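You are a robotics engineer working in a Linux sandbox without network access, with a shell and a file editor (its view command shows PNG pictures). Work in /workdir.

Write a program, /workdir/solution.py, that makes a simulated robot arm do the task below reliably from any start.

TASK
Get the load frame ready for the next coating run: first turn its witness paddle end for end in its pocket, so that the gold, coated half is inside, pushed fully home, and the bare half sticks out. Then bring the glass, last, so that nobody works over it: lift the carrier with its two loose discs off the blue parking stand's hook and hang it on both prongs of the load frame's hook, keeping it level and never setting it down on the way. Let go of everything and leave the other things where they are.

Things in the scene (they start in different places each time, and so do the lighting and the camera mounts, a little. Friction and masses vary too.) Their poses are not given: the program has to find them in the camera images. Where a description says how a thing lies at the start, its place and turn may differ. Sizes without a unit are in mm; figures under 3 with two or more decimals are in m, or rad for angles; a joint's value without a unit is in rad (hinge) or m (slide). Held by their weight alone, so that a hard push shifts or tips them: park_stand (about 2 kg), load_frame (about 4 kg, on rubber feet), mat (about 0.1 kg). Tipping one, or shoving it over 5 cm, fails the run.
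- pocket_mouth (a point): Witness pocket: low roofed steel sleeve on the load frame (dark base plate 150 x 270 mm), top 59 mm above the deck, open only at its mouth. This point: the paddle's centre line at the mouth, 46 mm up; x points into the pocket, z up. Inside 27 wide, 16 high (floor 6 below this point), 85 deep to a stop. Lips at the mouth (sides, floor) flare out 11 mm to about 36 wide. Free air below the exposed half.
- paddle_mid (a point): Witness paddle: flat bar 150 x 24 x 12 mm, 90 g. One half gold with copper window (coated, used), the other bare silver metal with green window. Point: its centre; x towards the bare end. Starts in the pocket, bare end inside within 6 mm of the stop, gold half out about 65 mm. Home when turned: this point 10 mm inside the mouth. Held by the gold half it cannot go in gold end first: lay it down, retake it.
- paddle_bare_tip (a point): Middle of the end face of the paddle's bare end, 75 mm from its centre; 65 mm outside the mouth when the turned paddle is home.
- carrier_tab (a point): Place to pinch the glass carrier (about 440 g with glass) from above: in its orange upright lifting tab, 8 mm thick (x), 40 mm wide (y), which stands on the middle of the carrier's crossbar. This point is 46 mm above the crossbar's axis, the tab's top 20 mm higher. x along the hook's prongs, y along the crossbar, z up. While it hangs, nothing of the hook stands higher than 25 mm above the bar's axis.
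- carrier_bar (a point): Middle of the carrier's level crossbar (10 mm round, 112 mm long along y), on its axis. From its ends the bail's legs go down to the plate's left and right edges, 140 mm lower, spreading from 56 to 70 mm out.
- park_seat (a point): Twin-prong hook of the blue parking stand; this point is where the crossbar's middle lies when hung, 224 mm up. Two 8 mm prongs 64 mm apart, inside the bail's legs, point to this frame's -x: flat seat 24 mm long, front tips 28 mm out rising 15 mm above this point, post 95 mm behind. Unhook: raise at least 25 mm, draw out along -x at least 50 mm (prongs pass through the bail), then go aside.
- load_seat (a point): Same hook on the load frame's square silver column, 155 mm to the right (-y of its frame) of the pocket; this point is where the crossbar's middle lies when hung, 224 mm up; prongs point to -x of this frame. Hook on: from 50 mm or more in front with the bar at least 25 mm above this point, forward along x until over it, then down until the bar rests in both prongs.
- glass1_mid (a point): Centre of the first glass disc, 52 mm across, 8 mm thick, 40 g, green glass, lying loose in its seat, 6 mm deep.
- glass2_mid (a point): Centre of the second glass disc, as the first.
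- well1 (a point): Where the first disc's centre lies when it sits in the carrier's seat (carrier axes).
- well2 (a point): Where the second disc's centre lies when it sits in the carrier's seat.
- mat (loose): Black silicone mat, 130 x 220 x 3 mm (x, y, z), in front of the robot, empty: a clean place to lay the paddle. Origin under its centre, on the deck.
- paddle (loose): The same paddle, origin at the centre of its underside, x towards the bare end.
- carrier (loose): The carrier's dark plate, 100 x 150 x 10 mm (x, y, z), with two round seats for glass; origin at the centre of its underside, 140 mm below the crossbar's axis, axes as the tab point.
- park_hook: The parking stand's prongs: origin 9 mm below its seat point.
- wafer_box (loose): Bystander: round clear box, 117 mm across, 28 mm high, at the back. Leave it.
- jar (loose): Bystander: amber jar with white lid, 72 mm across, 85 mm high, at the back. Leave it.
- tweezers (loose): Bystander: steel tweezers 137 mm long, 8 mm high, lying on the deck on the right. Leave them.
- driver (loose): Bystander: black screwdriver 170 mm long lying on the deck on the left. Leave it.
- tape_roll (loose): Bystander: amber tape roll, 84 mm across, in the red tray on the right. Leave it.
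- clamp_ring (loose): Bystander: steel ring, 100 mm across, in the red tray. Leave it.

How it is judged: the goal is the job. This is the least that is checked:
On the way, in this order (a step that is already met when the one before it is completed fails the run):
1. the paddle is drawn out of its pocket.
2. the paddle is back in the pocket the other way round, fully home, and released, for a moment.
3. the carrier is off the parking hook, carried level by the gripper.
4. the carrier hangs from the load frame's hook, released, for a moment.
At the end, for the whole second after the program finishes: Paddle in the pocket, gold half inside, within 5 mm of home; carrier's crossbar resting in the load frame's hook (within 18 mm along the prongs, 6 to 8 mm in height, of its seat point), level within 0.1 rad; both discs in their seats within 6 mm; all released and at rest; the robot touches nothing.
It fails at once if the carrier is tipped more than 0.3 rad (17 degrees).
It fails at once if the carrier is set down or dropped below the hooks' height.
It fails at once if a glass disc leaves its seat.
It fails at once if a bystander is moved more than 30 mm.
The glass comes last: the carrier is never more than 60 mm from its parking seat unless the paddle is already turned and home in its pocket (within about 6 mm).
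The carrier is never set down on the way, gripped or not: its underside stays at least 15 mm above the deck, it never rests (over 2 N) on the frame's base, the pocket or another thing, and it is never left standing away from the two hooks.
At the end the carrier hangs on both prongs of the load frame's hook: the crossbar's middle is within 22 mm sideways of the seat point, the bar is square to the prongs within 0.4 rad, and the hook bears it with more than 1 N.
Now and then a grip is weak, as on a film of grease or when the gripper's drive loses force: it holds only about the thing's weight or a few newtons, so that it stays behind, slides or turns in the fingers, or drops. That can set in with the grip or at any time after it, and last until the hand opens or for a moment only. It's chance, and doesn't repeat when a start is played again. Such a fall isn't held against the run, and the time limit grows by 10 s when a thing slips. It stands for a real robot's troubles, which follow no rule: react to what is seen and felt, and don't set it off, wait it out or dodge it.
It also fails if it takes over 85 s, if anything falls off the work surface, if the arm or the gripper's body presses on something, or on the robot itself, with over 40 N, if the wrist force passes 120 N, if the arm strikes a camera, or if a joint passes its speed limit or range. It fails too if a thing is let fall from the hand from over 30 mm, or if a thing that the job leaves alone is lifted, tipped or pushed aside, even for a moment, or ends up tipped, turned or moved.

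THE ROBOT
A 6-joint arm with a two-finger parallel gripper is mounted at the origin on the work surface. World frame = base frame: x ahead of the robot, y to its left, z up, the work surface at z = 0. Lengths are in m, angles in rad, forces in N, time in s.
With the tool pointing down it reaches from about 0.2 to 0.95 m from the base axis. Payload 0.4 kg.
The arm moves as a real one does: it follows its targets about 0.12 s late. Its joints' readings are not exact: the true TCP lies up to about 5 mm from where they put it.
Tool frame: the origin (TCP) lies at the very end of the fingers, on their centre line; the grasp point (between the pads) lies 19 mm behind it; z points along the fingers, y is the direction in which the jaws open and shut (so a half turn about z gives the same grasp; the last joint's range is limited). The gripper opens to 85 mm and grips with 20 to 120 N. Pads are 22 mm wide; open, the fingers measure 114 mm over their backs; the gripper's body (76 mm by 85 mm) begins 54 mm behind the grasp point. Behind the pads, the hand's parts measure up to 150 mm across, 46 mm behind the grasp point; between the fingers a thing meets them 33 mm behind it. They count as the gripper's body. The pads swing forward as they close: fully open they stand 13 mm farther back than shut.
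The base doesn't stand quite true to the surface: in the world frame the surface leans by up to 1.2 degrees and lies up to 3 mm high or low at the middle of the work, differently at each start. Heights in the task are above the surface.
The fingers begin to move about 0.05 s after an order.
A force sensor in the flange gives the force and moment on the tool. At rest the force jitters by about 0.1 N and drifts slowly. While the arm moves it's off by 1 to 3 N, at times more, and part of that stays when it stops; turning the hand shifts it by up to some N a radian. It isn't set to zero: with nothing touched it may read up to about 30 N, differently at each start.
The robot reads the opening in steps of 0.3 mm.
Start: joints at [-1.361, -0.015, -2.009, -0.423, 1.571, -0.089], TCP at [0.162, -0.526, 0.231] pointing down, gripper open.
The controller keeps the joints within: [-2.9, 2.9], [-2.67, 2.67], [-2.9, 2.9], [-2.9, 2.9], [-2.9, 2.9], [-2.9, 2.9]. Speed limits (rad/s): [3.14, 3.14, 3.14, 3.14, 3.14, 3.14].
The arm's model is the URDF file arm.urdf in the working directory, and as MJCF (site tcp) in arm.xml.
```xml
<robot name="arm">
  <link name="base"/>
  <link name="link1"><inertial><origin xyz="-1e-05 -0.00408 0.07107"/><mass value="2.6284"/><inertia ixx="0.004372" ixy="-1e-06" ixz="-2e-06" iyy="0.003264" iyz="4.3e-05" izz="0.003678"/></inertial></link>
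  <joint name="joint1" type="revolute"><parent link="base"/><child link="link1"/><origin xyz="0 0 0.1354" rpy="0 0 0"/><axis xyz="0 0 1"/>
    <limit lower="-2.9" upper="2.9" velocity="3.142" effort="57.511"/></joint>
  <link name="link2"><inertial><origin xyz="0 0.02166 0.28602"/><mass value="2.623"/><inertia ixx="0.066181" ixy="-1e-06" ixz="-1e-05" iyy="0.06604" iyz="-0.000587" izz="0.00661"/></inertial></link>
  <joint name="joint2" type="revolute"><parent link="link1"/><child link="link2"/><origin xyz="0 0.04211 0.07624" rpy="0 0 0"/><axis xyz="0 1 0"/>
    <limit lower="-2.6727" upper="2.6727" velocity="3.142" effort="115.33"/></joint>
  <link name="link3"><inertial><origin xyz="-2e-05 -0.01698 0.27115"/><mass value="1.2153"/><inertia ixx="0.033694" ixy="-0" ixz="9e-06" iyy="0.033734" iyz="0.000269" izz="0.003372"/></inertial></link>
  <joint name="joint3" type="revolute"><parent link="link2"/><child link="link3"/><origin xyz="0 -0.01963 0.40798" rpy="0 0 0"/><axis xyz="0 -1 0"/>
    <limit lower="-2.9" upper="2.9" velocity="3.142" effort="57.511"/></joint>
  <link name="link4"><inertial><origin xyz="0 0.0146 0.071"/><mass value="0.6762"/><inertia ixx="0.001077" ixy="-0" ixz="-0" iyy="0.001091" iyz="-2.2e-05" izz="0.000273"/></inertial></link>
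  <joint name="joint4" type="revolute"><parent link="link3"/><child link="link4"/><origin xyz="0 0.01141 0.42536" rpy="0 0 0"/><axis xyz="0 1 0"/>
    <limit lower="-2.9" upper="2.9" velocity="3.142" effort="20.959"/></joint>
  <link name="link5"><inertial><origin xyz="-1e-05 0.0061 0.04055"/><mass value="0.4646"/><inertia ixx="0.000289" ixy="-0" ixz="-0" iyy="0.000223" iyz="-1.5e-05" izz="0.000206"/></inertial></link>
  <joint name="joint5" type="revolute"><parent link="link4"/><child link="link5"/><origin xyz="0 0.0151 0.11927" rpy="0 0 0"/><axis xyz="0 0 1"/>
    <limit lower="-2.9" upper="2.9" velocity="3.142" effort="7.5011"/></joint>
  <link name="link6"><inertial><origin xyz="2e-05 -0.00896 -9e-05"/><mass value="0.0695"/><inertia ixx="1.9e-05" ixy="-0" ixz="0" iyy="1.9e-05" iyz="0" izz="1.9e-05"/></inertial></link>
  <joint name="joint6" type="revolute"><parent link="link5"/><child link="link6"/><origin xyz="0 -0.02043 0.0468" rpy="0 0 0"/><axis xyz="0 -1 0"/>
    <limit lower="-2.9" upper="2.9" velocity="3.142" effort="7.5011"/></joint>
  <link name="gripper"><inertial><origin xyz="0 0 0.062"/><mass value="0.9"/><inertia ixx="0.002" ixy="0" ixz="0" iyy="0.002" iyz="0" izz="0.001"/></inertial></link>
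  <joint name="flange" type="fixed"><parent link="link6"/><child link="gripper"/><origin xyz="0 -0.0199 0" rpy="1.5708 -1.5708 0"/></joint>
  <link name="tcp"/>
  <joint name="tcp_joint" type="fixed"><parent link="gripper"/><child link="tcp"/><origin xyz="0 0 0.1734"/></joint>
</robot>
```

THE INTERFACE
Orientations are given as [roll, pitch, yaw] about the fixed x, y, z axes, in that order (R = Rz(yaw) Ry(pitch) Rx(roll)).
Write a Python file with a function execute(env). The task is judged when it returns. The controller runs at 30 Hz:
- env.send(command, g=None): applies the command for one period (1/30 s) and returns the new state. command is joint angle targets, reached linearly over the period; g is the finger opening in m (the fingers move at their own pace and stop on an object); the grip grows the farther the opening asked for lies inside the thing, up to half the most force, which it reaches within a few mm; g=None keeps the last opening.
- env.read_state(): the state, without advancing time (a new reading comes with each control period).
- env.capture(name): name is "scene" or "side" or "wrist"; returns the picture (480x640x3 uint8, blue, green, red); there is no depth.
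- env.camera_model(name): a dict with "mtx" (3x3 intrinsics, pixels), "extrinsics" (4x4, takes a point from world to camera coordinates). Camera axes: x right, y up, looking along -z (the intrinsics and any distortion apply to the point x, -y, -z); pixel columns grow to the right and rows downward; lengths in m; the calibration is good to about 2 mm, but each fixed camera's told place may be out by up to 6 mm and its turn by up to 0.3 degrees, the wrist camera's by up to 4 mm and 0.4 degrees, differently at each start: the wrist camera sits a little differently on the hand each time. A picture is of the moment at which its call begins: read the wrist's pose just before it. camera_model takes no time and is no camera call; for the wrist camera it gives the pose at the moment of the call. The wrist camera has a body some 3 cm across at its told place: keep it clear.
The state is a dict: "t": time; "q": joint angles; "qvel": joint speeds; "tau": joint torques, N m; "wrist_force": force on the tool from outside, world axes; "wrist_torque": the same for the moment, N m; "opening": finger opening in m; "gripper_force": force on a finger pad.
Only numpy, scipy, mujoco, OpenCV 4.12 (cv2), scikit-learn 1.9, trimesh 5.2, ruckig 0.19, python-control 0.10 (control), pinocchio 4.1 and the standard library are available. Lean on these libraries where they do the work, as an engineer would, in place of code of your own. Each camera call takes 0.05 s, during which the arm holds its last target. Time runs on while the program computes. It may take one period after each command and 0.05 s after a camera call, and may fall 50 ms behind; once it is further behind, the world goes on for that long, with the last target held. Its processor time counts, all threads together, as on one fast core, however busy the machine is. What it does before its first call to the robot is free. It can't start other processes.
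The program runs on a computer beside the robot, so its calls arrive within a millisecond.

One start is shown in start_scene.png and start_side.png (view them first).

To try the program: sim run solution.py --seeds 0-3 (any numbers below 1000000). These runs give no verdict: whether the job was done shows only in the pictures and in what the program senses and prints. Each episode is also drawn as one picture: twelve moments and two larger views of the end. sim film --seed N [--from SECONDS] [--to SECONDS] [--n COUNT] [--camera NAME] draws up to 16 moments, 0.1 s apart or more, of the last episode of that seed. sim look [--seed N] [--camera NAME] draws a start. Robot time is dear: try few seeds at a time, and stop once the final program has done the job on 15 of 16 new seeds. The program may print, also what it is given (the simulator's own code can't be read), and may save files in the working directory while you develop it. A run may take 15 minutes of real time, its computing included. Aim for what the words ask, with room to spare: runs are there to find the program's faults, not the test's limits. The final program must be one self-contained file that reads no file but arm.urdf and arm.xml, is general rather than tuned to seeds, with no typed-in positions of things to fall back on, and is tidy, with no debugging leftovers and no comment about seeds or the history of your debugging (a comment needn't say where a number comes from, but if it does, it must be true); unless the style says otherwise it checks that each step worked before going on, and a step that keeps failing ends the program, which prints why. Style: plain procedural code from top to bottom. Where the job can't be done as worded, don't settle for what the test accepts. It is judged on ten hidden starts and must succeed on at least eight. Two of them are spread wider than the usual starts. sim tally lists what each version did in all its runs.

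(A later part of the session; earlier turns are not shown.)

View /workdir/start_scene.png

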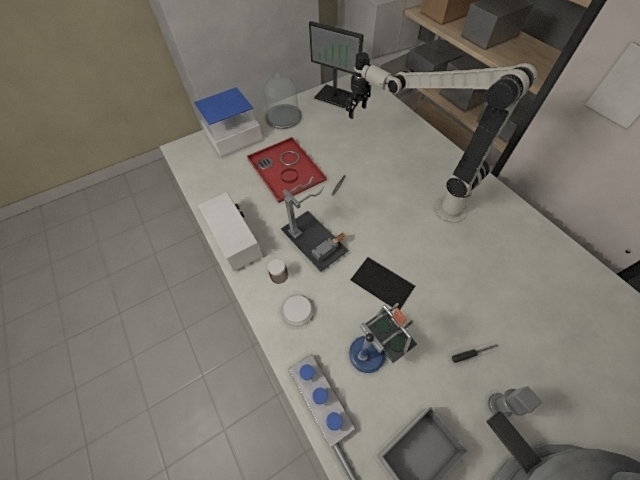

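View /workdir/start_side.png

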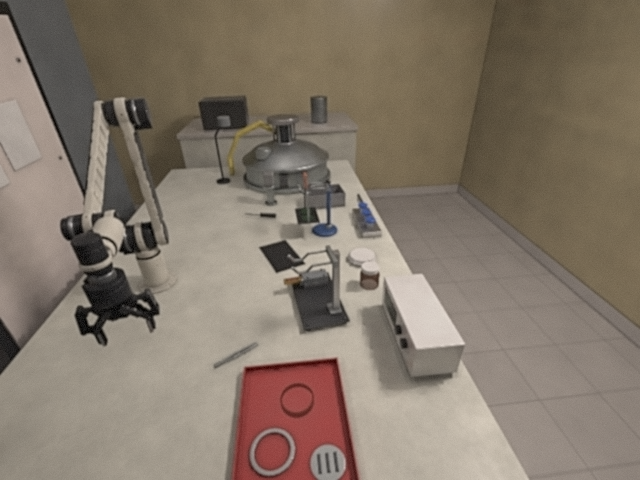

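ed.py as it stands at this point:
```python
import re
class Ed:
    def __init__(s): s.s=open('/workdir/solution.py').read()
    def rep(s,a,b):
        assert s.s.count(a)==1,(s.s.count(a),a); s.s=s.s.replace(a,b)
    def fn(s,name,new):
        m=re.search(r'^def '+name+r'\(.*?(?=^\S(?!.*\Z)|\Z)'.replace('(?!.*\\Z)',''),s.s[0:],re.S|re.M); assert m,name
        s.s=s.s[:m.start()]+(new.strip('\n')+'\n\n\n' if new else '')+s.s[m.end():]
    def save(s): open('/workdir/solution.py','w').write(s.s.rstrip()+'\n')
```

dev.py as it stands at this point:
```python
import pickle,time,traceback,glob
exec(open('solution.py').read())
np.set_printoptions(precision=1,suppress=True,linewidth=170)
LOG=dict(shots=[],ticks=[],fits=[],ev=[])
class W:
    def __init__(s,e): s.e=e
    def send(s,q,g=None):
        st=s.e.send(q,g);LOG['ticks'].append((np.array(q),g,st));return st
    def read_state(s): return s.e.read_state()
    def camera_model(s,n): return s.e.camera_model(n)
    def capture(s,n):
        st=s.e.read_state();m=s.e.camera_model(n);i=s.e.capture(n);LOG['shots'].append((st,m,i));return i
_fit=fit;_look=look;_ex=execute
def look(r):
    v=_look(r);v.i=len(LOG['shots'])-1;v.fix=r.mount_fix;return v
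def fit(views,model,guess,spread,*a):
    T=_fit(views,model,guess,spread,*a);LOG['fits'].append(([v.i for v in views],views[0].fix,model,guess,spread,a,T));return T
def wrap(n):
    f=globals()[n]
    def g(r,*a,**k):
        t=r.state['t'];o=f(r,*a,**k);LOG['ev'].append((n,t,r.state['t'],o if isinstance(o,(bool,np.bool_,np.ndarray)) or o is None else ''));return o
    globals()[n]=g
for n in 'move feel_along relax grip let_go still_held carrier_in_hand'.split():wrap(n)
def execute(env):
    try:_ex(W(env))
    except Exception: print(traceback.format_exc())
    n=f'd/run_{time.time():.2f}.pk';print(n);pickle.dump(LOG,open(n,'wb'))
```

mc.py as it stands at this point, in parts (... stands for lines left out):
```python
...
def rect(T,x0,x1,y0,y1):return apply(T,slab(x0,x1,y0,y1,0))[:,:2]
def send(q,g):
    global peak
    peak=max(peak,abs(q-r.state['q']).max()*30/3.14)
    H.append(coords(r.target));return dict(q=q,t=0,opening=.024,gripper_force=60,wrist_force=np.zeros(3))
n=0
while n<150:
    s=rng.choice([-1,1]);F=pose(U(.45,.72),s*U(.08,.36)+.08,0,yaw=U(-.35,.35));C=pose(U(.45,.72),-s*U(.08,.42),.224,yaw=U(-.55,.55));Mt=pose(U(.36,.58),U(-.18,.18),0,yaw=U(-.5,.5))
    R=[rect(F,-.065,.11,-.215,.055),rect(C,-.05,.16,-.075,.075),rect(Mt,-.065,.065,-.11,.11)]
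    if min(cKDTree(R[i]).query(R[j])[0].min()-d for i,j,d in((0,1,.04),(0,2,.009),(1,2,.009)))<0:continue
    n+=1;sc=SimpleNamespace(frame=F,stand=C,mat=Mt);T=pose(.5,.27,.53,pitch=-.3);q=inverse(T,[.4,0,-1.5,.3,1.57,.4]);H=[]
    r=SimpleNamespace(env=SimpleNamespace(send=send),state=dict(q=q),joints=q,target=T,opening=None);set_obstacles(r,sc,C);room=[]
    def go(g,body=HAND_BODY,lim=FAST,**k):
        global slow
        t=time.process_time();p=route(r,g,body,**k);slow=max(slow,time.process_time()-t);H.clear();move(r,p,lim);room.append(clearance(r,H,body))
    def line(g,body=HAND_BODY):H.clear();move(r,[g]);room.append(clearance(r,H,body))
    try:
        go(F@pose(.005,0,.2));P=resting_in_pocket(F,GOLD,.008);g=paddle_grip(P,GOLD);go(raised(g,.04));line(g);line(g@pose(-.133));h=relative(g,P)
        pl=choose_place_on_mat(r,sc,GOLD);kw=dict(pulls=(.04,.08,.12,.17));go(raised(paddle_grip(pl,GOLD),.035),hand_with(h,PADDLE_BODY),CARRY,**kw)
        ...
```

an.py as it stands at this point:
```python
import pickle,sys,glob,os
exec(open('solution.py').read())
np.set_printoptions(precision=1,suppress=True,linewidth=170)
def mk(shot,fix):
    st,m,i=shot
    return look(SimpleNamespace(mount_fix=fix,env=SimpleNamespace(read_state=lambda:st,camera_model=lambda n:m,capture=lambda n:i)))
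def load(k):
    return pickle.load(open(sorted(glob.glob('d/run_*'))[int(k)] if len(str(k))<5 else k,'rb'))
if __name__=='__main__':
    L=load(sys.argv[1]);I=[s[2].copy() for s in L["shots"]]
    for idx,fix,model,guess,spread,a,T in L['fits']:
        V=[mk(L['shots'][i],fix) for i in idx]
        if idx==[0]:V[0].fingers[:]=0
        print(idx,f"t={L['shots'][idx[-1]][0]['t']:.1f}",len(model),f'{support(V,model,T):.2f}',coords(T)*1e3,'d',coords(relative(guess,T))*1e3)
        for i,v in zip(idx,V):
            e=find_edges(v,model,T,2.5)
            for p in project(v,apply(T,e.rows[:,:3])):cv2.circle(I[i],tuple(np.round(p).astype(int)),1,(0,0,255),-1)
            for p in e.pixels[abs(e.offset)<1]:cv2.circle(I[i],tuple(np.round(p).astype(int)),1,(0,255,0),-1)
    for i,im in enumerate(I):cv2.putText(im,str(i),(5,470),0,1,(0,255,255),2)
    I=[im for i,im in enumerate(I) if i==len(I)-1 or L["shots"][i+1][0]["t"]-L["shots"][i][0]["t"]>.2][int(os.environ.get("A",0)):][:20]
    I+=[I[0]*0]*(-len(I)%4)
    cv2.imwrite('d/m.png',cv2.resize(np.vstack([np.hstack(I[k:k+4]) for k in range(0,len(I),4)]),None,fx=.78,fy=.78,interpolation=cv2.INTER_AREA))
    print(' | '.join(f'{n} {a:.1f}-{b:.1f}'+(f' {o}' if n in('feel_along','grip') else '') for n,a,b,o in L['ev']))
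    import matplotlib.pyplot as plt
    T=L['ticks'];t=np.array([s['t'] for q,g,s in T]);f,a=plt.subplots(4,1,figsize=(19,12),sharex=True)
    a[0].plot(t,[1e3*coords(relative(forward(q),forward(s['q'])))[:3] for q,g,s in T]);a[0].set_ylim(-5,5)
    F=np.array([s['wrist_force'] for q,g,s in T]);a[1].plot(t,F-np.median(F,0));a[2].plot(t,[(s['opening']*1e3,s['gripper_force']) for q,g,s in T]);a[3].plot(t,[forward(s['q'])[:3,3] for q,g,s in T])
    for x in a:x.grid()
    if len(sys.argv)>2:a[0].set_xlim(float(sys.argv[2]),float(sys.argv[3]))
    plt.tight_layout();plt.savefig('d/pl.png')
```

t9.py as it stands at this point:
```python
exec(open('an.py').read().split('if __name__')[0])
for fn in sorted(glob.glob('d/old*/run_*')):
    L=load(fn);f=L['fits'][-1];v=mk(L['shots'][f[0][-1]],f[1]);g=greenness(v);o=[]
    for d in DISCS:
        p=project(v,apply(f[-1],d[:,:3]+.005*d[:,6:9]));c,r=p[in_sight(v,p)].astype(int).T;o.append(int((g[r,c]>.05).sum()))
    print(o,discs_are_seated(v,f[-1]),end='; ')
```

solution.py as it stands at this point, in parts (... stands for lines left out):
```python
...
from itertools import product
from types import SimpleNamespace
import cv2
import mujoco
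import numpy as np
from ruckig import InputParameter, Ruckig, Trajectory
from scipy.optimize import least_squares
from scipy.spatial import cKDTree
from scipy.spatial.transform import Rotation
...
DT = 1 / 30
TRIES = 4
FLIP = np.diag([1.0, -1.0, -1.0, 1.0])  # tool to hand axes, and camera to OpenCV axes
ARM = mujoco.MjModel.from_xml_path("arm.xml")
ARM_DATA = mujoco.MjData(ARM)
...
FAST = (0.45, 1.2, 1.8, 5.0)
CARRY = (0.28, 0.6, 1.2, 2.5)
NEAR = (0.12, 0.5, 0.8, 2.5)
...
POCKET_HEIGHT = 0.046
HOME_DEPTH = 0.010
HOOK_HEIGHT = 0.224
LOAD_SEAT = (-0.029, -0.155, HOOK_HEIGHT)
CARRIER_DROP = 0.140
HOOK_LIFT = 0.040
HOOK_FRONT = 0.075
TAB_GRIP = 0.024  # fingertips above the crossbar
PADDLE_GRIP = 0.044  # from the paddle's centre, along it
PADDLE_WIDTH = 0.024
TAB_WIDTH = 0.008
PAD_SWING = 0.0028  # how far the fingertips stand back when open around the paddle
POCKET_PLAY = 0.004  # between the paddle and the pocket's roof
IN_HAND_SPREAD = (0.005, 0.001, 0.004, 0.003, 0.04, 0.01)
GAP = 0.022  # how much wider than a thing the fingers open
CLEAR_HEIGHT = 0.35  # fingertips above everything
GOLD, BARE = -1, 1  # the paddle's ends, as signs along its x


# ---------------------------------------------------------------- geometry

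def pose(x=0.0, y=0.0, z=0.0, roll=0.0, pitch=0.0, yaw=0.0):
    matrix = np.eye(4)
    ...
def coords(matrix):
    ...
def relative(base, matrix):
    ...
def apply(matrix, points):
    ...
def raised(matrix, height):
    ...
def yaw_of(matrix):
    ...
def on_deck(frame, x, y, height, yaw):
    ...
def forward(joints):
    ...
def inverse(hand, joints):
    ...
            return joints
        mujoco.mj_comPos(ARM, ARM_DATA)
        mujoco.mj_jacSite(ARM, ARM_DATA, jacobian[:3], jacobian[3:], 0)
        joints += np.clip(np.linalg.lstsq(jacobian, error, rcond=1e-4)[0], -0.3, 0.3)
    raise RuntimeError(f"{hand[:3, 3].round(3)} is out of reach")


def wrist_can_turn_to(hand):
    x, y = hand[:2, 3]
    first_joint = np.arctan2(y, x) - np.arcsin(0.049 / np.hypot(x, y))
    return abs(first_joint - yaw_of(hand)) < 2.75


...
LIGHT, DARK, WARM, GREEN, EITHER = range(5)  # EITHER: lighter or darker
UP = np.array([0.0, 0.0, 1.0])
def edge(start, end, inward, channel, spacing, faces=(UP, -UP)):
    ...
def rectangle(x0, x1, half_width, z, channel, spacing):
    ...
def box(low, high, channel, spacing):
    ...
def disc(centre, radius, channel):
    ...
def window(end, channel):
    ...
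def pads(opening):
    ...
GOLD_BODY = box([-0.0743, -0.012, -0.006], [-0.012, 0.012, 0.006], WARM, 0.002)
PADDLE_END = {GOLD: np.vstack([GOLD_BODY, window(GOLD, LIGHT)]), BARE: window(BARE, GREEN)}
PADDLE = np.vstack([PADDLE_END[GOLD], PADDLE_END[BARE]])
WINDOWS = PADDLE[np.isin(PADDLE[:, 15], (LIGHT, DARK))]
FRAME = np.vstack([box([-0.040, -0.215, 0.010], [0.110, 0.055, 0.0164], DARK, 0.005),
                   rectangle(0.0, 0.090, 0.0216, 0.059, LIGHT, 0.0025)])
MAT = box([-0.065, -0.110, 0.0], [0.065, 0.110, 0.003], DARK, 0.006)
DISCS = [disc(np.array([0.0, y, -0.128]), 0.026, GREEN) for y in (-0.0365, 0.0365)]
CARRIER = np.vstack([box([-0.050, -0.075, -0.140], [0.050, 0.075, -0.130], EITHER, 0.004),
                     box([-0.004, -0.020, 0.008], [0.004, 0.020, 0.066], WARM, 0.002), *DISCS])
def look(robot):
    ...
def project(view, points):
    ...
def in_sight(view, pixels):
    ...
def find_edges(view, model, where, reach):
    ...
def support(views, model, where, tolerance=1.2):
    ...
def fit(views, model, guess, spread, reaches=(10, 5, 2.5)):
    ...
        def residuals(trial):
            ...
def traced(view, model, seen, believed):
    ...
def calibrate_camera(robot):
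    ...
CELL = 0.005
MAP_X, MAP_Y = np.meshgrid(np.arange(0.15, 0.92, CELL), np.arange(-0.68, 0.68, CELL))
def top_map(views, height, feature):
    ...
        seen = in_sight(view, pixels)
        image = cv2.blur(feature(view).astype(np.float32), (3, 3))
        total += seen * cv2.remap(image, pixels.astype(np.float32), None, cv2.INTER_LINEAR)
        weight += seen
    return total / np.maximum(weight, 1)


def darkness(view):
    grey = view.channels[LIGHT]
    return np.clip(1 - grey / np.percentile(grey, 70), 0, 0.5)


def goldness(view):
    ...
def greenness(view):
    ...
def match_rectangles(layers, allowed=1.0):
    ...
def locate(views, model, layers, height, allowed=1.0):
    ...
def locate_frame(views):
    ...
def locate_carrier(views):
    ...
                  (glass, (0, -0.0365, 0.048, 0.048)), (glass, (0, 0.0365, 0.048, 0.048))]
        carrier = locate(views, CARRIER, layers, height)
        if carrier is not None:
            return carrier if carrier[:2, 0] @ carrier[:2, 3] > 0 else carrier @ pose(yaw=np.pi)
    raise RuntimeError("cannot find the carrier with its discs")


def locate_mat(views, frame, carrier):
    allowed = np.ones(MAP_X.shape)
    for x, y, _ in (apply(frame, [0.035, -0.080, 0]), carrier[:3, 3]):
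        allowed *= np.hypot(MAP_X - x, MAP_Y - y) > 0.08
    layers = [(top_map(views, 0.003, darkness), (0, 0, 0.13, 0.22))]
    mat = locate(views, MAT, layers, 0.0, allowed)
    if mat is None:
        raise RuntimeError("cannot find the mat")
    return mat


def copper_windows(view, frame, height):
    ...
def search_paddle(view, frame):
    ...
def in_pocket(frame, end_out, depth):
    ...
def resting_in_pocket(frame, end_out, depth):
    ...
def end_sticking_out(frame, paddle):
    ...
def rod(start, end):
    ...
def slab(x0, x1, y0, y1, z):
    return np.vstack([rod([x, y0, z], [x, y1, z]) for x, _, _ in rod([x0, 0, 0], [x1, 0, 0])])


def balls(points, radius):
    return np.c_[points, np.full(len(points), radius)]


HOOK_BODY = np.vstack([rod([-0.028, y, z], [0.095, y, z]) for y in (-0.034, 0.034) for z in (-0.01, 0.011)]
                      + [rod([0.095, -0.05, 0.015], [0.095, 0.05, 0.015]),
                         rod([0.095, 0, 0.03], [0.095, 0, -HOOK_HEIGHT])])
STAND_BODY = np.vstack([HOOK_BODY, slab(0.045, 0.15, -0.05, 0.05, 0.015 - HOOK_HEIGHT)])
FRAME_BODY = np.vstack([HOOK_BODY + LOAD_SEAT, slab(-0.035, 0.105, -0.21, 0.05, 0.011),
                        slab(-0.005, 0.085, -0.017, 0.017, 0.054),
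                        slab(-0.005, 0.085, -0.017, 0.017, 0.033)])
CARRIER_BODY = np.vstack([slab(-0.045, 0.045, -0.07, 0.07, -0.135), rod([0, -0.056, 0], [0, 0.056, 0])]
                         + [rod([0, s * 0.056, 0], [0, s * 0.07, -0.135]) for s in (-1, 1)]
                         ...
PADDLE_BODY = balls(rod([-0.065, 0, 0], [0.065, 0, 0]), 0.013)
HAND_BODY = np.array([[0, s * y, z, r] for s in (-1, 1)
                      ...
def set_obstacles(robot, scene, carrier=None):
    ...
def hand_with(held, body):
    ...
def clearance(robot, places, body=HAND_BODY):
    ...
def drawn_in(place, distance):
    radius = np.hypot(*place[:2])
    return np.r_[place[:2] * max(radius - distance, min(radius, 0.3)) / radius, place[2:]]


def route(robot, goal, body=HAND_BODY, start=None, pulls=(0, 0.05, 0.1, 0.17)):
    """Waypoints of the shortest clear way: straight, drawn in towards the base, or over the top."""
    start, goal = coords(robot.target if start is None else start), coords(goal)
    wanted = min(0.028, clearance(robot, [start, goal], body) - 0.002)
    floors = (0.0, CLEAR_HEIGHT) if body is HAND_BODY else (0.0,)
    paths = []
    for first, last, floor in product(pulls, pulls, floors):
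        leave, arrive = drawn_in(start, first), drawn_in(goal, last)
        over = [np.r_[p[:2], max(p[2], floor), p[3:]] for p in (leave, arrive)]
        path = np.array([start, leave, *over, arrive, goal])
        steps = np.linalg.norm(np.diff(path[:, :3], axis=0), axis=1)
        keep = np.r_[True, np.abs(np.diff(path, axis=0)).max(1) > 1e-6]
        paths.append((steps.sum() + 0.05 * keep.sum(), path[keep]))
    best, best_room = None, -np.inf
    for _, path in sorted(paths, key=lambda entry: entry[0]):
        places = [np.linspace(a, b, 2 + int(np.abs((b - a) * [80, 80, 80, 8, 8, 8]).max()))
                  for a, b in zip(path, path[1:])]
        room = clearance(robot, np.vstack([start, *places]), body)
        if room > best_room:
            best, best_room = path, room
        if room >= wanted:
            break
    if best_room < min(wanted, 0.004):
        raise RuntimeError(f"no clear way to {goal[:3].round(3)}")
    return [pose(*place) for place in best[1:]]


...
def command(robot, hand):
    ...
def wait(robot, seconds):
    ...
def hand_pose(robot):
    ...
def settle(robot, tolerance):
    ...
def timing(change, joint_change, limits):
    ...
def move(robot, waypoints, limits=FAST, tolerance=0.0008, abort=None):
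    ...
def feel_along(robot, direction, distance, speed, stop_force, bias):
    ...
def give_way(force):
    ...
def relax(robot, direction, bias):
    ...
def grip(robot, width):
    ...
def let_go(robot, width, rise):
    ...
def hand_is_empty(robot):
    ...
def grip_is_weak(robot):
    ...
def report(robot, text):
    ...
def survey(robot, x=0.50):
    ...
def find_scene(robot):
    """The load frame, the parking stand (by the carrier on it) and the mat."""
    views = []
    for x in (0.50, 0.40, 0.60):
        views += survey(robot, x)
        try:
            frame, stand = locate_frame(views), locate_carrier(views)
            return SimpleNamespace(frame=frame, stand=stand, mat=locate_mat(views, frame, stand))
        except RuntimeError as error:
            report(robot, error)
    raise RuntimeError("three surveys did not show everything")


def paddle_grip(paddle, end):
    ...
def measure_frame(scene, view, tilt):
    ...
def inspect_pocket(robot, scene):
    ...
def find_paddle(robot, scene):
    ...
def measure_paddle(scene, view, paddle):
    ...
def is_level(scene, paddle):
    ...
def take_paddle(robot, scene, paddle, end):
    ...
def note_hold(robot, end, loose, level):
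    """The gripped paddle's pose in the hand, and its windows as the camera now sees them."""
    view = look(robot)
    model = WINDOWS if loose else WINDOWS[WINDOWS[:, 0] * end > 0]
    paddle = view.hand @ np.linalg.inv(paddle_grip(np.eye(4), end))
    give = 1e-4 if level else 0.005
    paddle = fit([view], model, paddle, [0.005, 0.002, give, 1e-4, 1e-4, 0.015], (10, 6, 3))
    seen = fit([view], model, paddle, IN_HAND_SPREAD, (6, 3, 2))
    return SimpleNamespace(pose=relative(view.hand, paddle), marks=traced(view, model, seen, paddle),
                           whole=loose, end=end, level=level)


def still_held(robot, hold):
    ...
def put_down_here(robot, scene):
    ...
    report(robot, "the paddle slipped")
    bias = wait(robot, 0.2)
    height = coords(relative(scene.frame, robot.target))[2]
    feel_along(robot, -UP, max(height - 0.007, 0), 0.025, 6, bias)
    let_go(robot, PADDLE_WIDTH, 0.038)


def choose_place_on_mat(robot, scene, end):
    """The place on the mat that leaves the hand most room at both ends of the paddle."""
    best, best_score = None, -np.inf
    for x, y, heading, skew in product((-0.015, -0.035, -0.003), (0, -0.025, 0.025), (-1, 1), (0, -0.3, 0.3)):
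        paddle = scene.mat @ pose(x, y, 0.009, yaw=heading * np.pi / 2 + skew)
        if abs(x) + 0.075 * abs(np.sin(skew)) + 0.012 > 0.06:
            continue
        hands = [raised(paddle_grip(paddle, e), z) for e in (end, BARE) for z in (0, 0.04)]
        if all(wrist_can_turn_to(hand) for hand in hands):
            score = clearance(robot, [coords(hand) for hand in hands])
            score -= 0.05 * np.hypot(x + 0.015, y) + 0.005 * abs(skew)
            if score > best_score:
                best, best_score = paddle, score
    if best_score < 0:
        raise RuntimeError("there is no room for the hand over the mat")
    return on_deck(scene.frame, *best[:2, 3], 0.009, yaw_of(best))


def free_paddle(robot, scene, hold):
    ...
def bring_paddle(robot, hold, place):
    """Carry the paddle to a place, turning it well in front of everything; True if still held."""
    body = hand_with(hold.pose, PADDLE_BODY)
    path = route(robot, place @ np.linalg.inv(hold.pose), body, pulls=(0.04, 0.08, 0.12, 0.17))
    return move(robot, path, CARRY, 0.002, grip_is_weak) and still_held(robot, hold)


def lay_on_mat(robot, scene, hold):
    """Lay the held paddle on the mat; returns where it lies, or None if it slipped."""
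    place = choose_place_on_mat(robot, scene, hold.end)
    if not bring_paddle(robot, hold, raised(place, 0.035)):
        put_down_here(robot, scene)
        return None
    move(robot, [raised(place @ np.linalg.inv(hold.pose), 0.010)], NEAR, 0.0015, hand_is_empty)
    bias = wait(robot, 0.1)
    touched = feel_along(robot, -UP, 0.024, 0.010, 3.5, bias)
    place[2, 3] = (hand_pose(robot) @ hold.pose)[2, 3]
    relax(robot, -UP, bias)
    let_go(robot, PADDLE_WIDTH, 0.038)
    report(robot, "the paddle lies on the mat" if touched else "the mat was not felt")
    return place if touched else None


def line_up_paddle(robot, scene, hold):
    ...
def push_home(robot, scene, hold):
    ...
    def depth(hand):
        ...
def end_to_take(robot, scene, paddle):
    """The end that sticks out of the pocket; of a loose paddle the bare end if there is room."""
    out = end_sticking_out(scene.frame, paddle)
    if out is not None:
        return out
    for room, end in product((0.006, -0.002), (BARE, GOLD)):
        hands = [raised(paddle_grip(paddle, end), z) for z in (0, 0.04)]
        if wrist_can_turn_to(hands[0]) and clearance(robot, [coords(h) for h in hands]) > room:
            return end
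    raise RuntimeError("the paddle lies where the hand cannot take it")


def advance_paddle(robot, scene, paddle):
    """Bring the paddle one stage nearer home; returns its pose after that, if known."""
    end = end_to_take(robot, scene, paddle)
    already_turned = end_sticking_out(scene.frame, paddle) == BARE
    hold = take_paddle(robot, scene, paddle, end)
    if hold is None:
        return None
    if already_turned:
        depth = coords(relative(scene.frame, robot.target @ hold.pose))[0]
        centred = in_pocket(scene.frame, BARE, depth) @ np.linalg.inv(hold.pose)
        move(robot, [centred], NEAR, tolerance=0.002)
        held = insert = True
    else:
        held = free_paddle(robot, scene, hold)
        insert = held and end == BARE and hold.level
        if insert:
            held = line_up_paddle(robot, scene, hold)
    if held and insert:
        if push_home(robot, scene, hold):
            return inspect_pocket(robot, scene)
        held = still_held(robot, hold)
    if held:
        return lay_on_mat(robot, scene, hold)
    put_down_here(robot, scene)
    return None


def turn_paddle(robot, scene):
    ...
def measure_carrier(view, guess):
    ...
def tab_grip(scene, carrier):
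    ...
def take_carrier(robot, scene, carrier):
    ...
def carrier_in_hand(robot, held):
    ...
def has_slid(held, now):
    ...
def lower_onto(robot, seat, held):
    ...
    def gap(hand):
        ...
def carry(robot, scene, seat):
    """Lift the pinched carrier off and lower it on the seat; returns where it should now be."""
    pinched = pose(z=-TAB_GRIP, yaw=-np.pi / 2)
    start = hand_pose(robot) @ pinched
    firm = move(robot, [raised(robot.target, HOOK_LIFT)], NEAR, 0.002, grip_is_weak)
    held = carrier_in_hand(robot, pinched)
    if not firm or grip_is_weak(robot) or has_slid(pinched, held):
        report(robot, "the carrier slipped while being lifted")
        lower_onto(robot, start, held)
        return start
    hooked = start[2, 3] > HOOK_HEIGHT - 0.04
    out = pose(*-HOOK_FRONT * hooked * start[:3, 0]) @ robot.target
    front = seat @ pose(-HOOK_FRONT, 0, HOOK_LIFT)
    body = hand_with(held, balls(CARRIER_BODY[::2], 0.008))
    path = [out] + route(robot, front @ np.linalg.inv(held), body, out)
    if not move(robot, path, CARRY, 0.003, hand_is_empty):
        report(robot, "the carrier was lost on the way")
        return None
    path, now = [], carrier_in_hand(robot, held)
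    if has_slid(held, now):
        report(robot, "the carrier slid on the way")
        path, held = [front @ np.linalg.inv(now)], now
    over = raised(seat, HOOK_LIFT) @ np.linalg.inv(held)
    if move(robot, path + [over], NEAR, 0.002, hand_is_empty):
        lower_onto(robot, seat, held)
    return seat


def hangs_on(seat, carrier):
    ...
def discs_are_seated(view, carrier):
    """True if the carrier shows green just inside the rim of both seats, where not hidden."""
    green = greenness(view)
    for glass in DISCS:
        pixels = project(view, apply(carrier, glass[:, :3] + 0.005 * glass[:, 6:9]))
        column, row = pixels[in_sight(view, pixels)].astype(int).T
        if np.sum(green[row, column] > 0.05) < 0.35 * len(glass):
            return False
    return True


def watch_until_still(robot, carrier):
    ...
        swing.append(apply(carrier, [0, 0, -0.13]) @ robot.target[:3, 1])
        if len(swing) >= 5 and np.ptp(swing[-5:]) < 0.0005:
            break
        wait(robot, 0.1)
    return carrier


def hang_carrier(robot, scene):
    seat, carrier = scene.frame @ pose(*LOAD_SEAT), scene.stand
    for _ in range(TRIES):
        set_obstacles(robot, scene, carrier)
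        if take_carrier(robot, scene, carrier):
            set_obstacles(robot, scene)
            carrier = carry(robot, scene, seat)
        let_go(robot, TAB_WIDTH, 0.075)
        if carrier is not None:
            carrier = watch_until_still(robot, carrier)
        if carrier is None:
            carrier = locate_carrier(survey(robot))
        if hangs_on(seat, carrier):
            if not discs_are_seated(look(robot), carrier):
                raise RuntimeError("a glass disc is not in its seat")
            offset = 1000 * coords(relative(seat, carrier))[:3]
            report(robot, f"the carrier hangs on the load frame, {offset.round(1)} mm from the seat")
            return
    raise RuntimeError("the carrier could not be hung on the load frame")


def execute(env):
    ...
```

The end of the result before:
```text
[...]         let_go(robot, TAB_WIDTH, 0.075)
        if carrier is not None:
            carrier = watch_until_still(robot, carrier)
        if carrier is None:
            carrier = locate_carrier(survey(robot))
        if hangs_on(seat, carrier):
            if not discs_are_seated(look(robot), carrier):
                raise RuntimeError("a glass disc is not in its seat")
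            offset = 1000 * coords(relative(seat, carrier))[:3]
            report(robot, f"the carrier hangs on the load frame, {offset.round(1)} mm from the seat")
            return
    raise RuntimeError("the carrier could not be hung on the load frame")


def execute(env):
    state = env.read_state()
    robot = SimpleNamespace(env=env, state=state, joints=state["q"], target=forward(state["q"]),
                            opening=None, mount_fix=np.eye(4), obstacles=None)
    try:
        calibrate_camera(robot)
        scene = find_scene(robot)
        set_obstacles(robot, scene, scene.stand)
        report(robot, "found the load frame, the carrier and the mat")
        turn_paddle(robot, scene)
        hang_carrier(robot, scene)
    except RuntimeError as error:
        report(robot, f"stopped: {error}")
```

```bash
cd /workdir; python - <<'E'
from ed import Ed
e=Ed()
e.rep("< 0.35 * len(glass)","< 0.25 * len(glass)")
e.rep('''    firm = move(robot, [raised(robot.target, HOOK_LIFT)], NEAR, 0.002, grip_is_weak)
    held = carrier_in_hand(robot, pinched)
    if not firm or grip''','''    unloaded = wait(robot, 0.1)
    firm = move(robot, [raised(robot.target, HOOK_LIFT)], NEAR, 0.002, grip_is_weak)
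    weight = (unloaded - wait(robot, 0.1))[2]
    held = carrier_in_hand(robot, pinched)
    if not firm or weight < 1.5 or grip''')
e.rep('''HOOK_BODY = np.vstack([rod([-0.028, y, z], [0.095, y, z]) for y in (-0.034, 0.034) for z in (-0.01, 0.011)]
''','''HOOK_BODY = np.vstack([rod([-0.028, y, z], [0.095, y, z])
                       for y, z in product((-0.034, 0.034), (-0.01, 0.011))]
''')
e.rep('''    for x, y, heading, skew in product((-0.015, -0.035, -0.003), (0, -0.025, 0.025), (-1, 1), (0, -0.3, 0.3)):
''','''    options = product((-0.015, -0.035, -0.003), (0, -0.025, 0.025), (-1, 1), (0, -0.3, 0.3))
    for x, y, heading, skew in options:
''')
e.rep('''    """Bring the paddle one stage''','''    """Bring the paddle one stage''')
e.rep('''def hang_carrier(robot, scene):
''','''def hang_carrier(robot, scene):
    """One round does it; after a slip the carrier is taken again from where it was left."""
''')
e.rep('''    """The gripped paddle's pose in the hand, and its windows as the camera now sees them."""''','''    """The gripped paddle's pose in the hand, and its windows as the camera now sees them.

    In the pocket only one window shows; still_held completes the marks once the paddle is out.
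    """''')
e.save()
E
python -m pyflakes solution.py; sim run solution.py --seeds 100-107
```

```text
seed 100: ran (50.0 s, 0.5 s of it while the program computed)
  peaks (forces smoothed over 0.04 s; joint_speed as a share of its limit): {'wrist_N': 18.31, 'joint_speed': 0.62}
  printed:
      4.5 s  found the load frame, the carrier and the mat
     11.6 s  the paddle's tip has moved 3 mm in the hand
     17.7 s  the paddle lies on the mat
     34.8 s  the paddle is turned and home, within 0.2 mm
     48.6 s  the carrier hangs on the load frame, [ 1.2 -0.9 -2. ] mm from the seat
seed 101: ran (13.69 s, 0.53 s of it while the program computed)
  peaks (forces smoothed over 0.04 s; joint_speed as a share of its limit): {'wrist_N': 2.22, 'joint_speed': 0.3}
  printed:
      4.5 s  found the load frame, the carrier and the mat
     12.3 s  stopped: there is no room for the hand over the mat
seed 102: ran (50.85 s, 0.65 s of it while the program computed)
  peaks (forces smoothed over 0.04 s; joint_speed as a share of its limit): {'wrist_N': 11.28, 'joint_speed': 0.63}
  printed:
      4.5 s  found the load frame, the carrier and the mat
     18.2 s  the paddle lies on the mat
     34.7 s  the paddle is turned and home, within 0.4 mm
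     49.5 s  the carrier hangs on the load frame, [ 0.9 -0.7 -1. ] mm from the seat
seed 103: ran (14.16 s, 0.62 s of it while the program computed)
  peaks (forces smoothed over 0.04 s; joint_speed as a share of its limit): {'wrist_N': 2.2, 'joint_speed': 0.31}
  printed:
      4.5 s  found the load frame, the carrier and the mat
     12.8 s  stopped: there is no room for the hand over the mat
seed 104: ran (56.56 s, 0.46 s of it while the program computed)
  peaks (forces smoothed over 0.04 s; joint_speed as a share of its limit): {'wrist_N': 17.34, 'joint_speed': 0.61}
  printed:
      4.5 s  found the load frame, the carrier and the mat
     17.7 s  the paddle lies on the mat
     34.7 s  the paddle is turned and home, within 0.3 mm
     40.4 s  the carrier slipped while being lifted
     55.2 s  the carrier hangs on the load frame, [ 1.1 -0.6 -2.2] mm from the seat
seed 105: ran (51.43 s, 0.55 s of it while the program computed)
  peaks (forces smoothed over 0.04 s; joint_speed as a share of its limit): {'wrist_N': 20.55, 'joint_speed': 0.61}
  printed:
      4.5 s  found the load frame, the carrier and the mat
     18.3 s  the paddle lies on the mat
     35.1 s  the paddle is turned and home, within 0.3 mm
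     50.0 s  the carrier hangs on the load frame, [ 0.8 -0.7 -0.8] mm from the seat
seed 106: ran (50.86 s, 0.53 s of it while the program computed)
  peaks (forces smoothed over 0.04 s; joint_speed as a share of its limit): {'wrist_N': 19.1, 'joint_speed': 0.62}
  printed:
      4.5 s  found the load frame, the carrier and the mat
     12.4 s  the paddle's tip has moved 4 mm in the hand
     18.1 s  the paddle lies on the mat
     35.2 s  the paddle is turned and home, within 0.4 mm
     49.5 s  the carrier hangs on the load frame, [ 0.4 -1.7 -0.2] mm from the seat
seed 107: ran (51.54 s, 0.59 s of it while the program computed)
  peaks (forces smoothed over 0.04 s; joint_speed as a share of its limit): {'wrist_N': 21.75, 'joint_speed': 0.64}
  printed:
      4.5 s  found the load frame, the carrier and the mat
     17.8 s  the paddle lies on the mat
     35.1 s  the paddle is turned and home, within 0.5 mm
     50.1 s  the carrier hangs on the load frame, [ 0.8 -0.2 -0.9] mm from the seat
seed 100 drawn, picture: /workdir/pics/film_33_100.png
seed 101 drawn, picture: /workdir/pics/film_33_101.png
seed 102 drawn, picture: /workdir/pics/film_33_102.png
seed 103 drawn, picture: /workdir/pics/film_33_103.png
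seed 104 drawn, picture: /workdir/pics/film_33_104.png
seed 105 drawn, picture: /workdir/pics/film_33_105.png
seed 106 drawn, picture: /workdir/pics/film_33_106.png
seed 107 drawn, picture: /workdir/pics/film_33_107.png
8 run
```

```bash
cd /workdir; sim run dev.py --seeds 101,103 | grep -e pk -e stopped; python an.py -1 | head -5; cp d/m.png d/m4.png; python an.py -2 | head -5; python -c "
import cv2,numpy as np
cv2.imwrite('d/z.png',np.vstack([cv2.imread(f)[:375] for f in('d/m.png','d/m4.png')]))"
```

View /workdir/d/z.png

```text
     12.3 s  stopped: there is no room for the hand over the mat
    d/run_1799220155.28.pk
     12.7 s  stopped: there is no room for the hand over the mat
    d/run_1799220153.81.pk
[0] t=0.0 38 0.82 [  162.9  -523.4   231.      3.1     3.8 -1270.2] d [ 0.9 -0.   2.4  0.   0.   0. ]
[1, 2, 3] t=4.5 446 0.83 [ 586.6 -280.     0.5   -2.8   -2.6   42. ] d [ 1.6 -0.   0.5 -2.8 -2.6 42. ]
[1, 2, 3] t=4.5 532 0.76 [536.1 201.1 219.   -0.2 -14.1  -8. ] d [ -3.9   1.1  -5.   -0.2 -14.1  -8. ]
[1, 2, 3] t=4.5 240 0.84 [473.6  91.5  -6.4  -4.3  -1.3 130.8] d [ -1.1   1.7  -6.4  -4.3  -1.3 -43.7]
[4] t=6.9 446 0.93 [ 548.8 -201.8   -1.2   -9.5  -14.1   40.7] d [  0.5  -0.2  -1.4  -6.7 -11.5  -1.3]
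[0] t=0.0 38 1.00 [  161.2  -522.3   227.7     3.5     7.1 -1270.3] d [ 0.8  0.6  1.  -0.   0.  -0. ]
[1, 2, 3] t=4.5 446 0.90 [ 548.9 -210.7   -3.3   -0.    -1.7   62.5] d [ -1.2  -0.6  -3.3  -0.   -1.7 -24.8]
[1, 2, 3] t=4.5 532 0.72 [519.8 171.6 221.5   0.9  -5.4 149.5] d [  0.    1.6  -2.5   0.9  -5.4 -25. ]
[1, 2, 3] t=4.5 240 0.79 [462.6  96.1  -3.8  -0.7  -0.7 134.2] d [ -2.1   1.5  -3.8  -0.7  -0.7 -40.3]
[4] t=7.5 446 0.94 [ 510.  -133.    -3.1    0.8   -6.8   59.1] d [ 1.  -0.1  0.2  0.9 -5.  -3.4]
```

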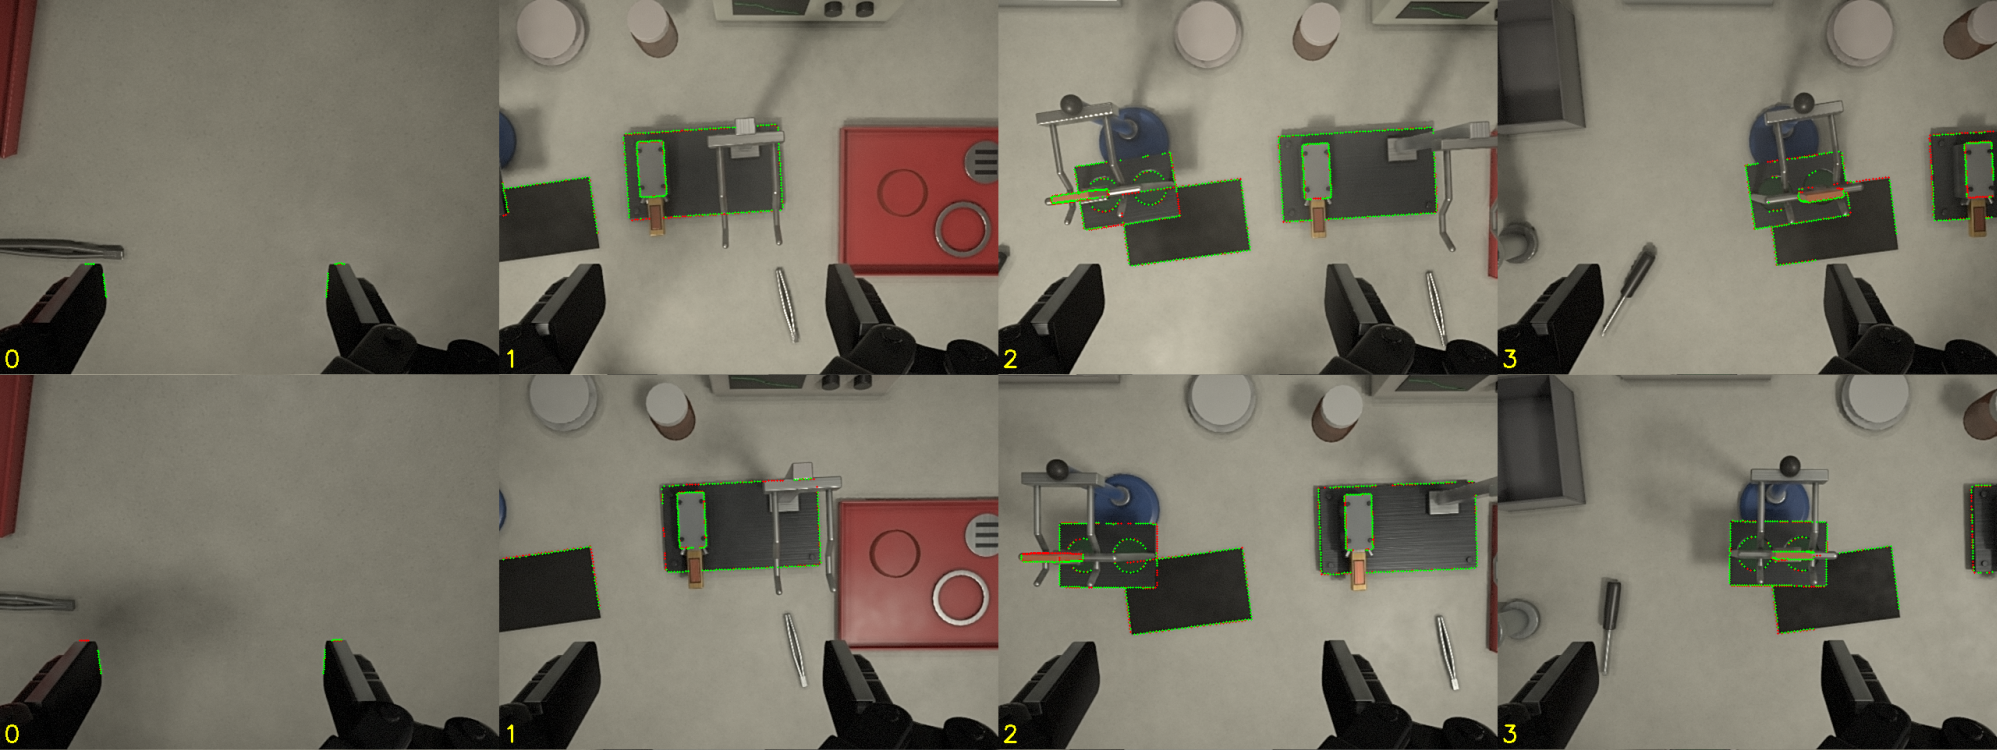

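```bash
cd /workdir; python - <<'E'
from ed import Ed
e=Ed()
e.fn('clearance','''
def clearances(robot, places, body=HAND_BODY):
    """For each row of coordinates, the distance from the body to an obstacle, up to 40 mm."""
    places = np.atleast_2d(places)
    turns = Rotation.from_euler("xyz", places[:, 3:]).as_matrix()
    centres = np.einsum("nij,kj->nki", turns, body[:, :3]) + places[:, None, :3]
    distances = robot.obstacles.query(centres, distance_upper_bound=0.095)[0]
    return np.minimum((distances - body[:, 3]).min(1) - 0.005, 0.04)
''')
e.rep("clearance(robot, [start, goal], body) - 0.002","clearances(robot, [start, goal], body).min() - 0.002")
e.rep("clearance(robot, np.vstack([start, *places]), body)","clearances(robot, np.vstack([start, *places]), body).min()")
e.fn('wrist_can_turn_to','''
def within_reach(x, y, yaw):
    """Whether the upright hand can stand at deck level with this place and yaw."""
    radius = np.hypot(x, y)
    first_joint = np.arctan2(y, x) - np.arcsin(0.049 / radius)
    return (radius > 0.28) & (np.abs(first_joint - yaw) < 2.7)
''')
e.rep('''        hands = [raised(paddle_grip(paddle, end), z) for z in (0, 0.04)]
        if wrist_can_turn_to(hands[0]) and clearance(robot, [coords(h) for h in hands]) > room:''','''        hands = np.array([coords(raised(paddle_grip(paddle, end), z)) for z in (0, 0.02, 0.04)])
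        if within_reach(*hands[0, [0, 1, 5]]) and clearances(robot, hands).min() > room:''')
e.fn('choose_place_on_mat','''
def choose_place(robot, scene):
    """Where to lay the paddle so that the hand has room at both of its ends.

    Best is wholly on the mat, then with a tip over its near or side edge, clear of the deck.
    Bare deck in front of the mat is for when the carrier hangs over too much of it.
    """
    x, y, turn = np.array(list(product(np.arange(-0.165, 0.0, 0.01), np.arange(-0.08, 0.09, 0.02),
                                       np.radians(np.arange(-180, 180, 15))))).T
    half_x = 0.075 * np.abs(np.cos(turn)) + 0.012 * np.abs(np.sin(turn))
    half_y = 0.075 * np.abs(np.sin(turn)) + 0.012 * np.abs(np.cos(turn))
    overhang = np.maximum(np.maximum(half_x - x - 0.06, half_y + np.abs(y) - 0.105), 0)
    on_mat = (overhang < 0.025) & (x > -0.05) & (x + half_x < 0.06)
    off_mat = x + half_x < -0.09
    cost = 0.02 * np.hypot(x + 0.015, y) + 0.002 * np.abs(np.cos(turn))
    cost += np.where(on_mat, 0.4 * overhang, 0.02)

    centres = apply(scene.mat, np.c_[x, y, 0 * x])
    yaws = np.angle(np.exp(1j * (turn + yaw_of(scene.mat))))
    axes = np.c_[np.cos(yaws), np.sin(yaws), 0 * yaws]
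    for along in np.linspace(-0.07, 0.07, 5):
        cost += 0.05 * off_mat * map_value(scene.clutter, centres + along * axes)
    room = np.where(on_mat | off_mat, 0.03, -np.inf)
    for end, rise in product((GOLD, BARE), (0.005, 0.025, 0.045)):
        hand_yaws = yaws if end == GOLD else yaws - np.copysign(np.pi, yaws)
        hands = np.c_[centres + end * PADDLE_GRIP * axes + rise * UP, 0 * x, 0 * x, hand_yaws]
        room[~within_reach(*hands[:, [0, 1, 5]].T)] = -np.inf
        left = room > 0
        body = hand_with(pose(PADDLE_GRIP, 0, 0.004), PADDLE_BODY[::5])
        room[left] = np.minimum(room[left], clearances(robot, hands[left], body))
    best = np.argmax(np.where(room > 0.008, room - cost, -np.inf))
    if room[best] <= 0.008:
        raise RuntimeError("there is no room to lay the paddle down")
    if off_mat[best]:
        report(robot, "no room for the hand over the mat: using the deck in front of it")
    return on_deck(scene.frame, *centres[best, :2], 0.006 + 0.003 * on_mat[best], yaws[best])
''')
e.rep("choose_place_on_mat(robot, scene, hold.end)","choose_place(robot, scene)")
e.s=e.s.replace("lay_on_mat","lay_down")
e.rep('"""Lay the held paddle on the mat;','"""Lay the held paddle down;')
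e.rep('"the paddle lies on the mat" if touched else "the mat was not felt"','"the paddle is laid down" if touched else "no touch was felt under the paddle"')
e.rep("def darkness(view):",'''def map_value(image, points):
    column, row = np.round((points[:, :2] - [MAP_X[0, 0], MAP_Y[0, 0]]) / CELL).astype(int).T
    return image[np.clip(row, 0, image.shape[0] - 1), np.clip(column, 0, image.shape[1] - 1)]


def darkness(view):''')
e.rep('''    for x, y, _ in (apply(frame, [0.035, -0.080, 0]), carrier[:3, 3]):
        allowed *= np.hypot(MAP_X - x, MAP_Y - y) > 0.08''','''    for x, y, _ in (apply(frame, [0.035, -0.080, 0]), apply(stand, [0.095, 0, 0])):
        allowed *= np.hypot(MAP_X - x, MAP_Y - y) > 0.11''')
e.rep("def locate_mat(views, frame, carrier):\n",'def locate_mat(views, frame, stand):\n    """The dark rectangle that is not the load frame\'s plate or the parking stand\'s foot."""\n')
e.rep('''            return SimpleNamespace(frame=frame, stand=stand, mat=locate_mat(views, frame, stand))
''','''            mat = locate_mat(views, frame, stand)
            clutter = cv2.dilate(top_map(views, 0.004, darkness), np.ones((9, 9)))
            return SimpleNamespace(frame=frame, stand=stand, mat=mat, clutter=clutter)
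''')
e.rep('"""The load frame, the parking stand (by the carrier on it) and the mat."""','"""The load frame, the parking stand (by the carrier on it), the mat, and a map of clutter."""')
e.save()
s=open('mc.py').read()
s=s.replace("rect(Mt,-.065,.065,-.11,.11)]","rect(Mt,-.065,.065,-.11,.11),rect(C,.045,.145,-.05,.05)]").replace("(1,2,.009)","(3,2,.009)").replace("C=pose(U(.45,.72),-s*U(.08,.42)","C=pose(U(.45,.62),-s*U(.08,.3)")
s=s.replace("mat=Mt)","mat=Mt,clutter=MAP_X*0)").replace("choose_place_on_mat(r,sc,GOLD)","timed(r,sc)").replace("clearance(r,H,body)","clearances(r,H,body).min()").replace("state=dict(q=q)","state=dict(q=q,t=0)")
s=s.replace("n=0\n","""def report(r,t):res['deck']+=1
def timed(r,sc):
    t=time.process_time();p=choose_place(r,sc);res['t']=max(res['t'],time.process_time()-t);return p
n=0
""",1)
open('mc.py','w').write(s)
E
python -m pyflakes solution.py; python mc.py; cat > t10.py <<'E'
exec(open('an.py').read().split('if __name__')[0])
for fn in sorted(glob.glob('d/old*/run_*'))+sorted(glob.glob('d/run_*')):
    L=load(fn);V=[mk(s,L['fits'][1][1]) for s in L['shots'][1:4]];survey=lambda r,x:V
    r=SimpleNamespace(state=dict(t=0));sc=find_scene(r);set_obstacles(r,sc,sc.stand);p=choose_place(r,sc)
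    print(fn[-9:],coords(relative(L['fits'][3][-1],sc.mat))[[0,1,5]]*1e3,coords(relative(sc.mat,p))[[0,1,5]]*1e3,clearances(r,[coords(raised(paddle_grip(p,e),z)) for e in(-1,1) for z in(0,.02,.04)])*1e3)
E
python t10.py
```

```text
a joint would leave its range at [0.261 0.022 0.04 ] 8 [ 0.47  0.31 -0.25] [ 0.61 -0.23 -0.16] [ 0.57 -0.14 -0.05]
Counter({'ok': 149, 'deck': 9, 'fail': 1, 't': 0.09177514200000303}) [[36. 35. 16. 16. 21. 21. 17. 17. 21. 14. 14. 33. 28. 28.]
 [40. 35. 16. 16. 24. 30. 32. 32. 27. 14. 14. 33. 31. 29.]
 [40. 35. 16. 16. 25. 40. 40. 40. 27. 14. 14. 33. 40. 36.]] 0.029799544000006506 0.6607988132893459
445.80.pk [0. 0. 0.] [  -15.     -0.  -1570.8] [40. 40. 40. 40. 40. 40.]
693.91.pk [0. 0. 0.] [  -25.     -0.  -1570.8] [40.  40.  40.  34.5 31.6 35.2]
699.66.pk [ 0.  0. -0.] [  -15.      0.  -1570.8] [40. 40. 40. 40. 40. 40.]
721.03.pk [ 0.  0. -0.] [  -15.     -0.  -1570.8] [40. 40. 40. 40. 40. 40.]
732.64.pk [0. 0. 0.] [  -35.     20.  -1570.8] [40.  40.  40.  39.5 37.6 40. ]
143.00.pk [0. 0. 0.] [  -15.     -0.  -1570.8] [40. 40. 40. 40. 40. 40.]
143.91.pk [ 0. -0. -0.] [  -45.     0. -1309.] [30.3 26.8 30.5 35.9 32.6 35.9]
148.10.pk [-0. -0. -0.] [  -15.     -0.  -1570.8] [40. 40. 40. 40. 40. 40.]
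155.36.pk [ 0. -0.  0.] [  -15.     -0.  -1570.8] [40. 40. 40. 40. 40. 40.]
260.67.pk [ 0. -0.  0.] [  -15.     -0.  -1570.8] [40. 40. 40. 40. 40. 40.]
262.90.pk [ 0. -0.  0.] [  -15.     -0.  -1570.8] [40. 40. 40. 40. 40. 40.]
477.94.pk [-0.  0. -0.] [  -25.      0.  -1570.8] [37.5 36.4 40.  40.  40.  40. ]
481.95.pk [ 0. -0. -0.] [  -15.     -0.  -1570.8] [40. 40. 40. 40. 40. 40.]
485.54.pk [-0. -0. -0.] [  -15.     -0.  -1570.8] [40. 40. 40. 40. 40. 40.]
490.16.pk [ 0.  0. -0.] [  -15.     -0.  -1570.8] [40. 40. 40. 40. 40. 40.]
600.58.pk [0. 0. 0.] [  -15.     -0.  -1570.8] [40. 40. 40. 40. 40. 40.]
610.26.pk [-0.  0.  0.] [  -15.      0.1 -1570.8] [40. 40. 40. 40. 40. 40.]
767.05.pk [ 0.  0. -0.] [  -15.     -0.  -1570.8] [40. 40. 40. 40. 40. 40.]
934.20.pk [-0.  0. -0.] [  -15.      0.  -1570.8] [40. 40. 40. 40. 40. 40.]
109.40.pk [0. 0. 0.] [  -35.     -0.  -1570.8] [35.4 32.9 36.9 40.  40.  40. ]
248.93.pk [-0.  0.  0.] [  -15.      0.  -1570.8] [40. 40. 40. 40. 40. 40.]
393.79.pk [ 0. -0.  0.] [  -15.     -0.  -1570.8] [40. 40. 40. 40. 40. 40.]
519.49.pk [ 0. -0.  0.] [  -15.      0.  -1570.8] [40. 40. 40. 40. 40. 40.]
  0.0 s  no room for the hand over the mat: using the deck in front of it
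153.81.pk [ 0. -0.  0.] [ -105.     -0.  -1570.8] [40. 40. 40. 40. 40. 40.]
155.28.pk [ 0.  0. -0.] [ -15.   -60.1 -785.4] [20.8 19.8 26.9 40.  40.  40. ]
```

```bash
cd /workdir; python - <<'E'
from ed import Ed
e=Ed()
e.rep('''        path = np.array([start, leave, *over, arrive, goal])
''','''        middle = (over[0] + over[1]) / 2
        if np.hypot(*middle[:2]) < INNER_RADIUS:
            middle[:2] *= INNER_RADIUS / np.hypot(*middle[:2])
            over.insert(1, middle)
        path = np.array([start, leave, *over, arrive, goal])
''')
e.rep("min(radius, 0.3))","min(radius, INNER_RADIUS))")
e.rep("GOLD, BARE = -1, 1","INNER_RADIUS = 0.30  # ways keep this far from the base, for the elbow's range\nGOLD, BARE = -1, 1")
e.save()
E
cat > t11.py <<'E'
exec(open('an.py').read().split('if __name__')[0])
s=open('solution.py').read().replace("    best = np.argmax(np.where(room","    for k in np.argsort(-np.where(on_mat,room,-9))[:6]:print(np.array([x[k],y[k],turn[k],overhang[k],room[k],cost[k]])*1e3)\n    best = np.argmax(np.where(room");exec(s)
for fn in sorted(glob.glob('d/run_*')):
    L=load(fn);V=[mk(s,L['fits'][1][1]) for s in L['shots'][1:4]];survey=lambda r,x:V
    r=SimpleNamespace(state=dict(t=0));sc=find_scene(r);set_obstacles(r,sc,sc.stand);p=choose_place(r,sc)
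E
python t11.py
```

```text
[  -35.    -40.  -1047.2    22.9    10.     11.1]
[ -35.   -40.  2094.4   22.9   10.    11.1]
[ -15.   -60.  -785.4   16.5    7.2    9.2]
[ -15.   -60.  2356.2   16.5    7.2    9.2]
[ -15.   -40.  2356.2   16.5    6.2    8.8]
[ -15.   -40.  -785.4   16.5    6.2    8.8]
  0.0 s  no room for the hand over the mat: using the deck in front of it
[ -15.   -60.  -785.4   16.5   19.3    9.2]
[ -15.   -60.  2356.2   16.5   19.3    9.2]
[  -45.    -40.  -1832.6    16.     16.3     7.9]
[ -45.   -40.  1309.    16.    16.3    7.9]
[-15.  -60.  785.4  16.5  15.7   9.2]
[  -15.    -60.  -2356.2    16.5    15.7     9.2]
```

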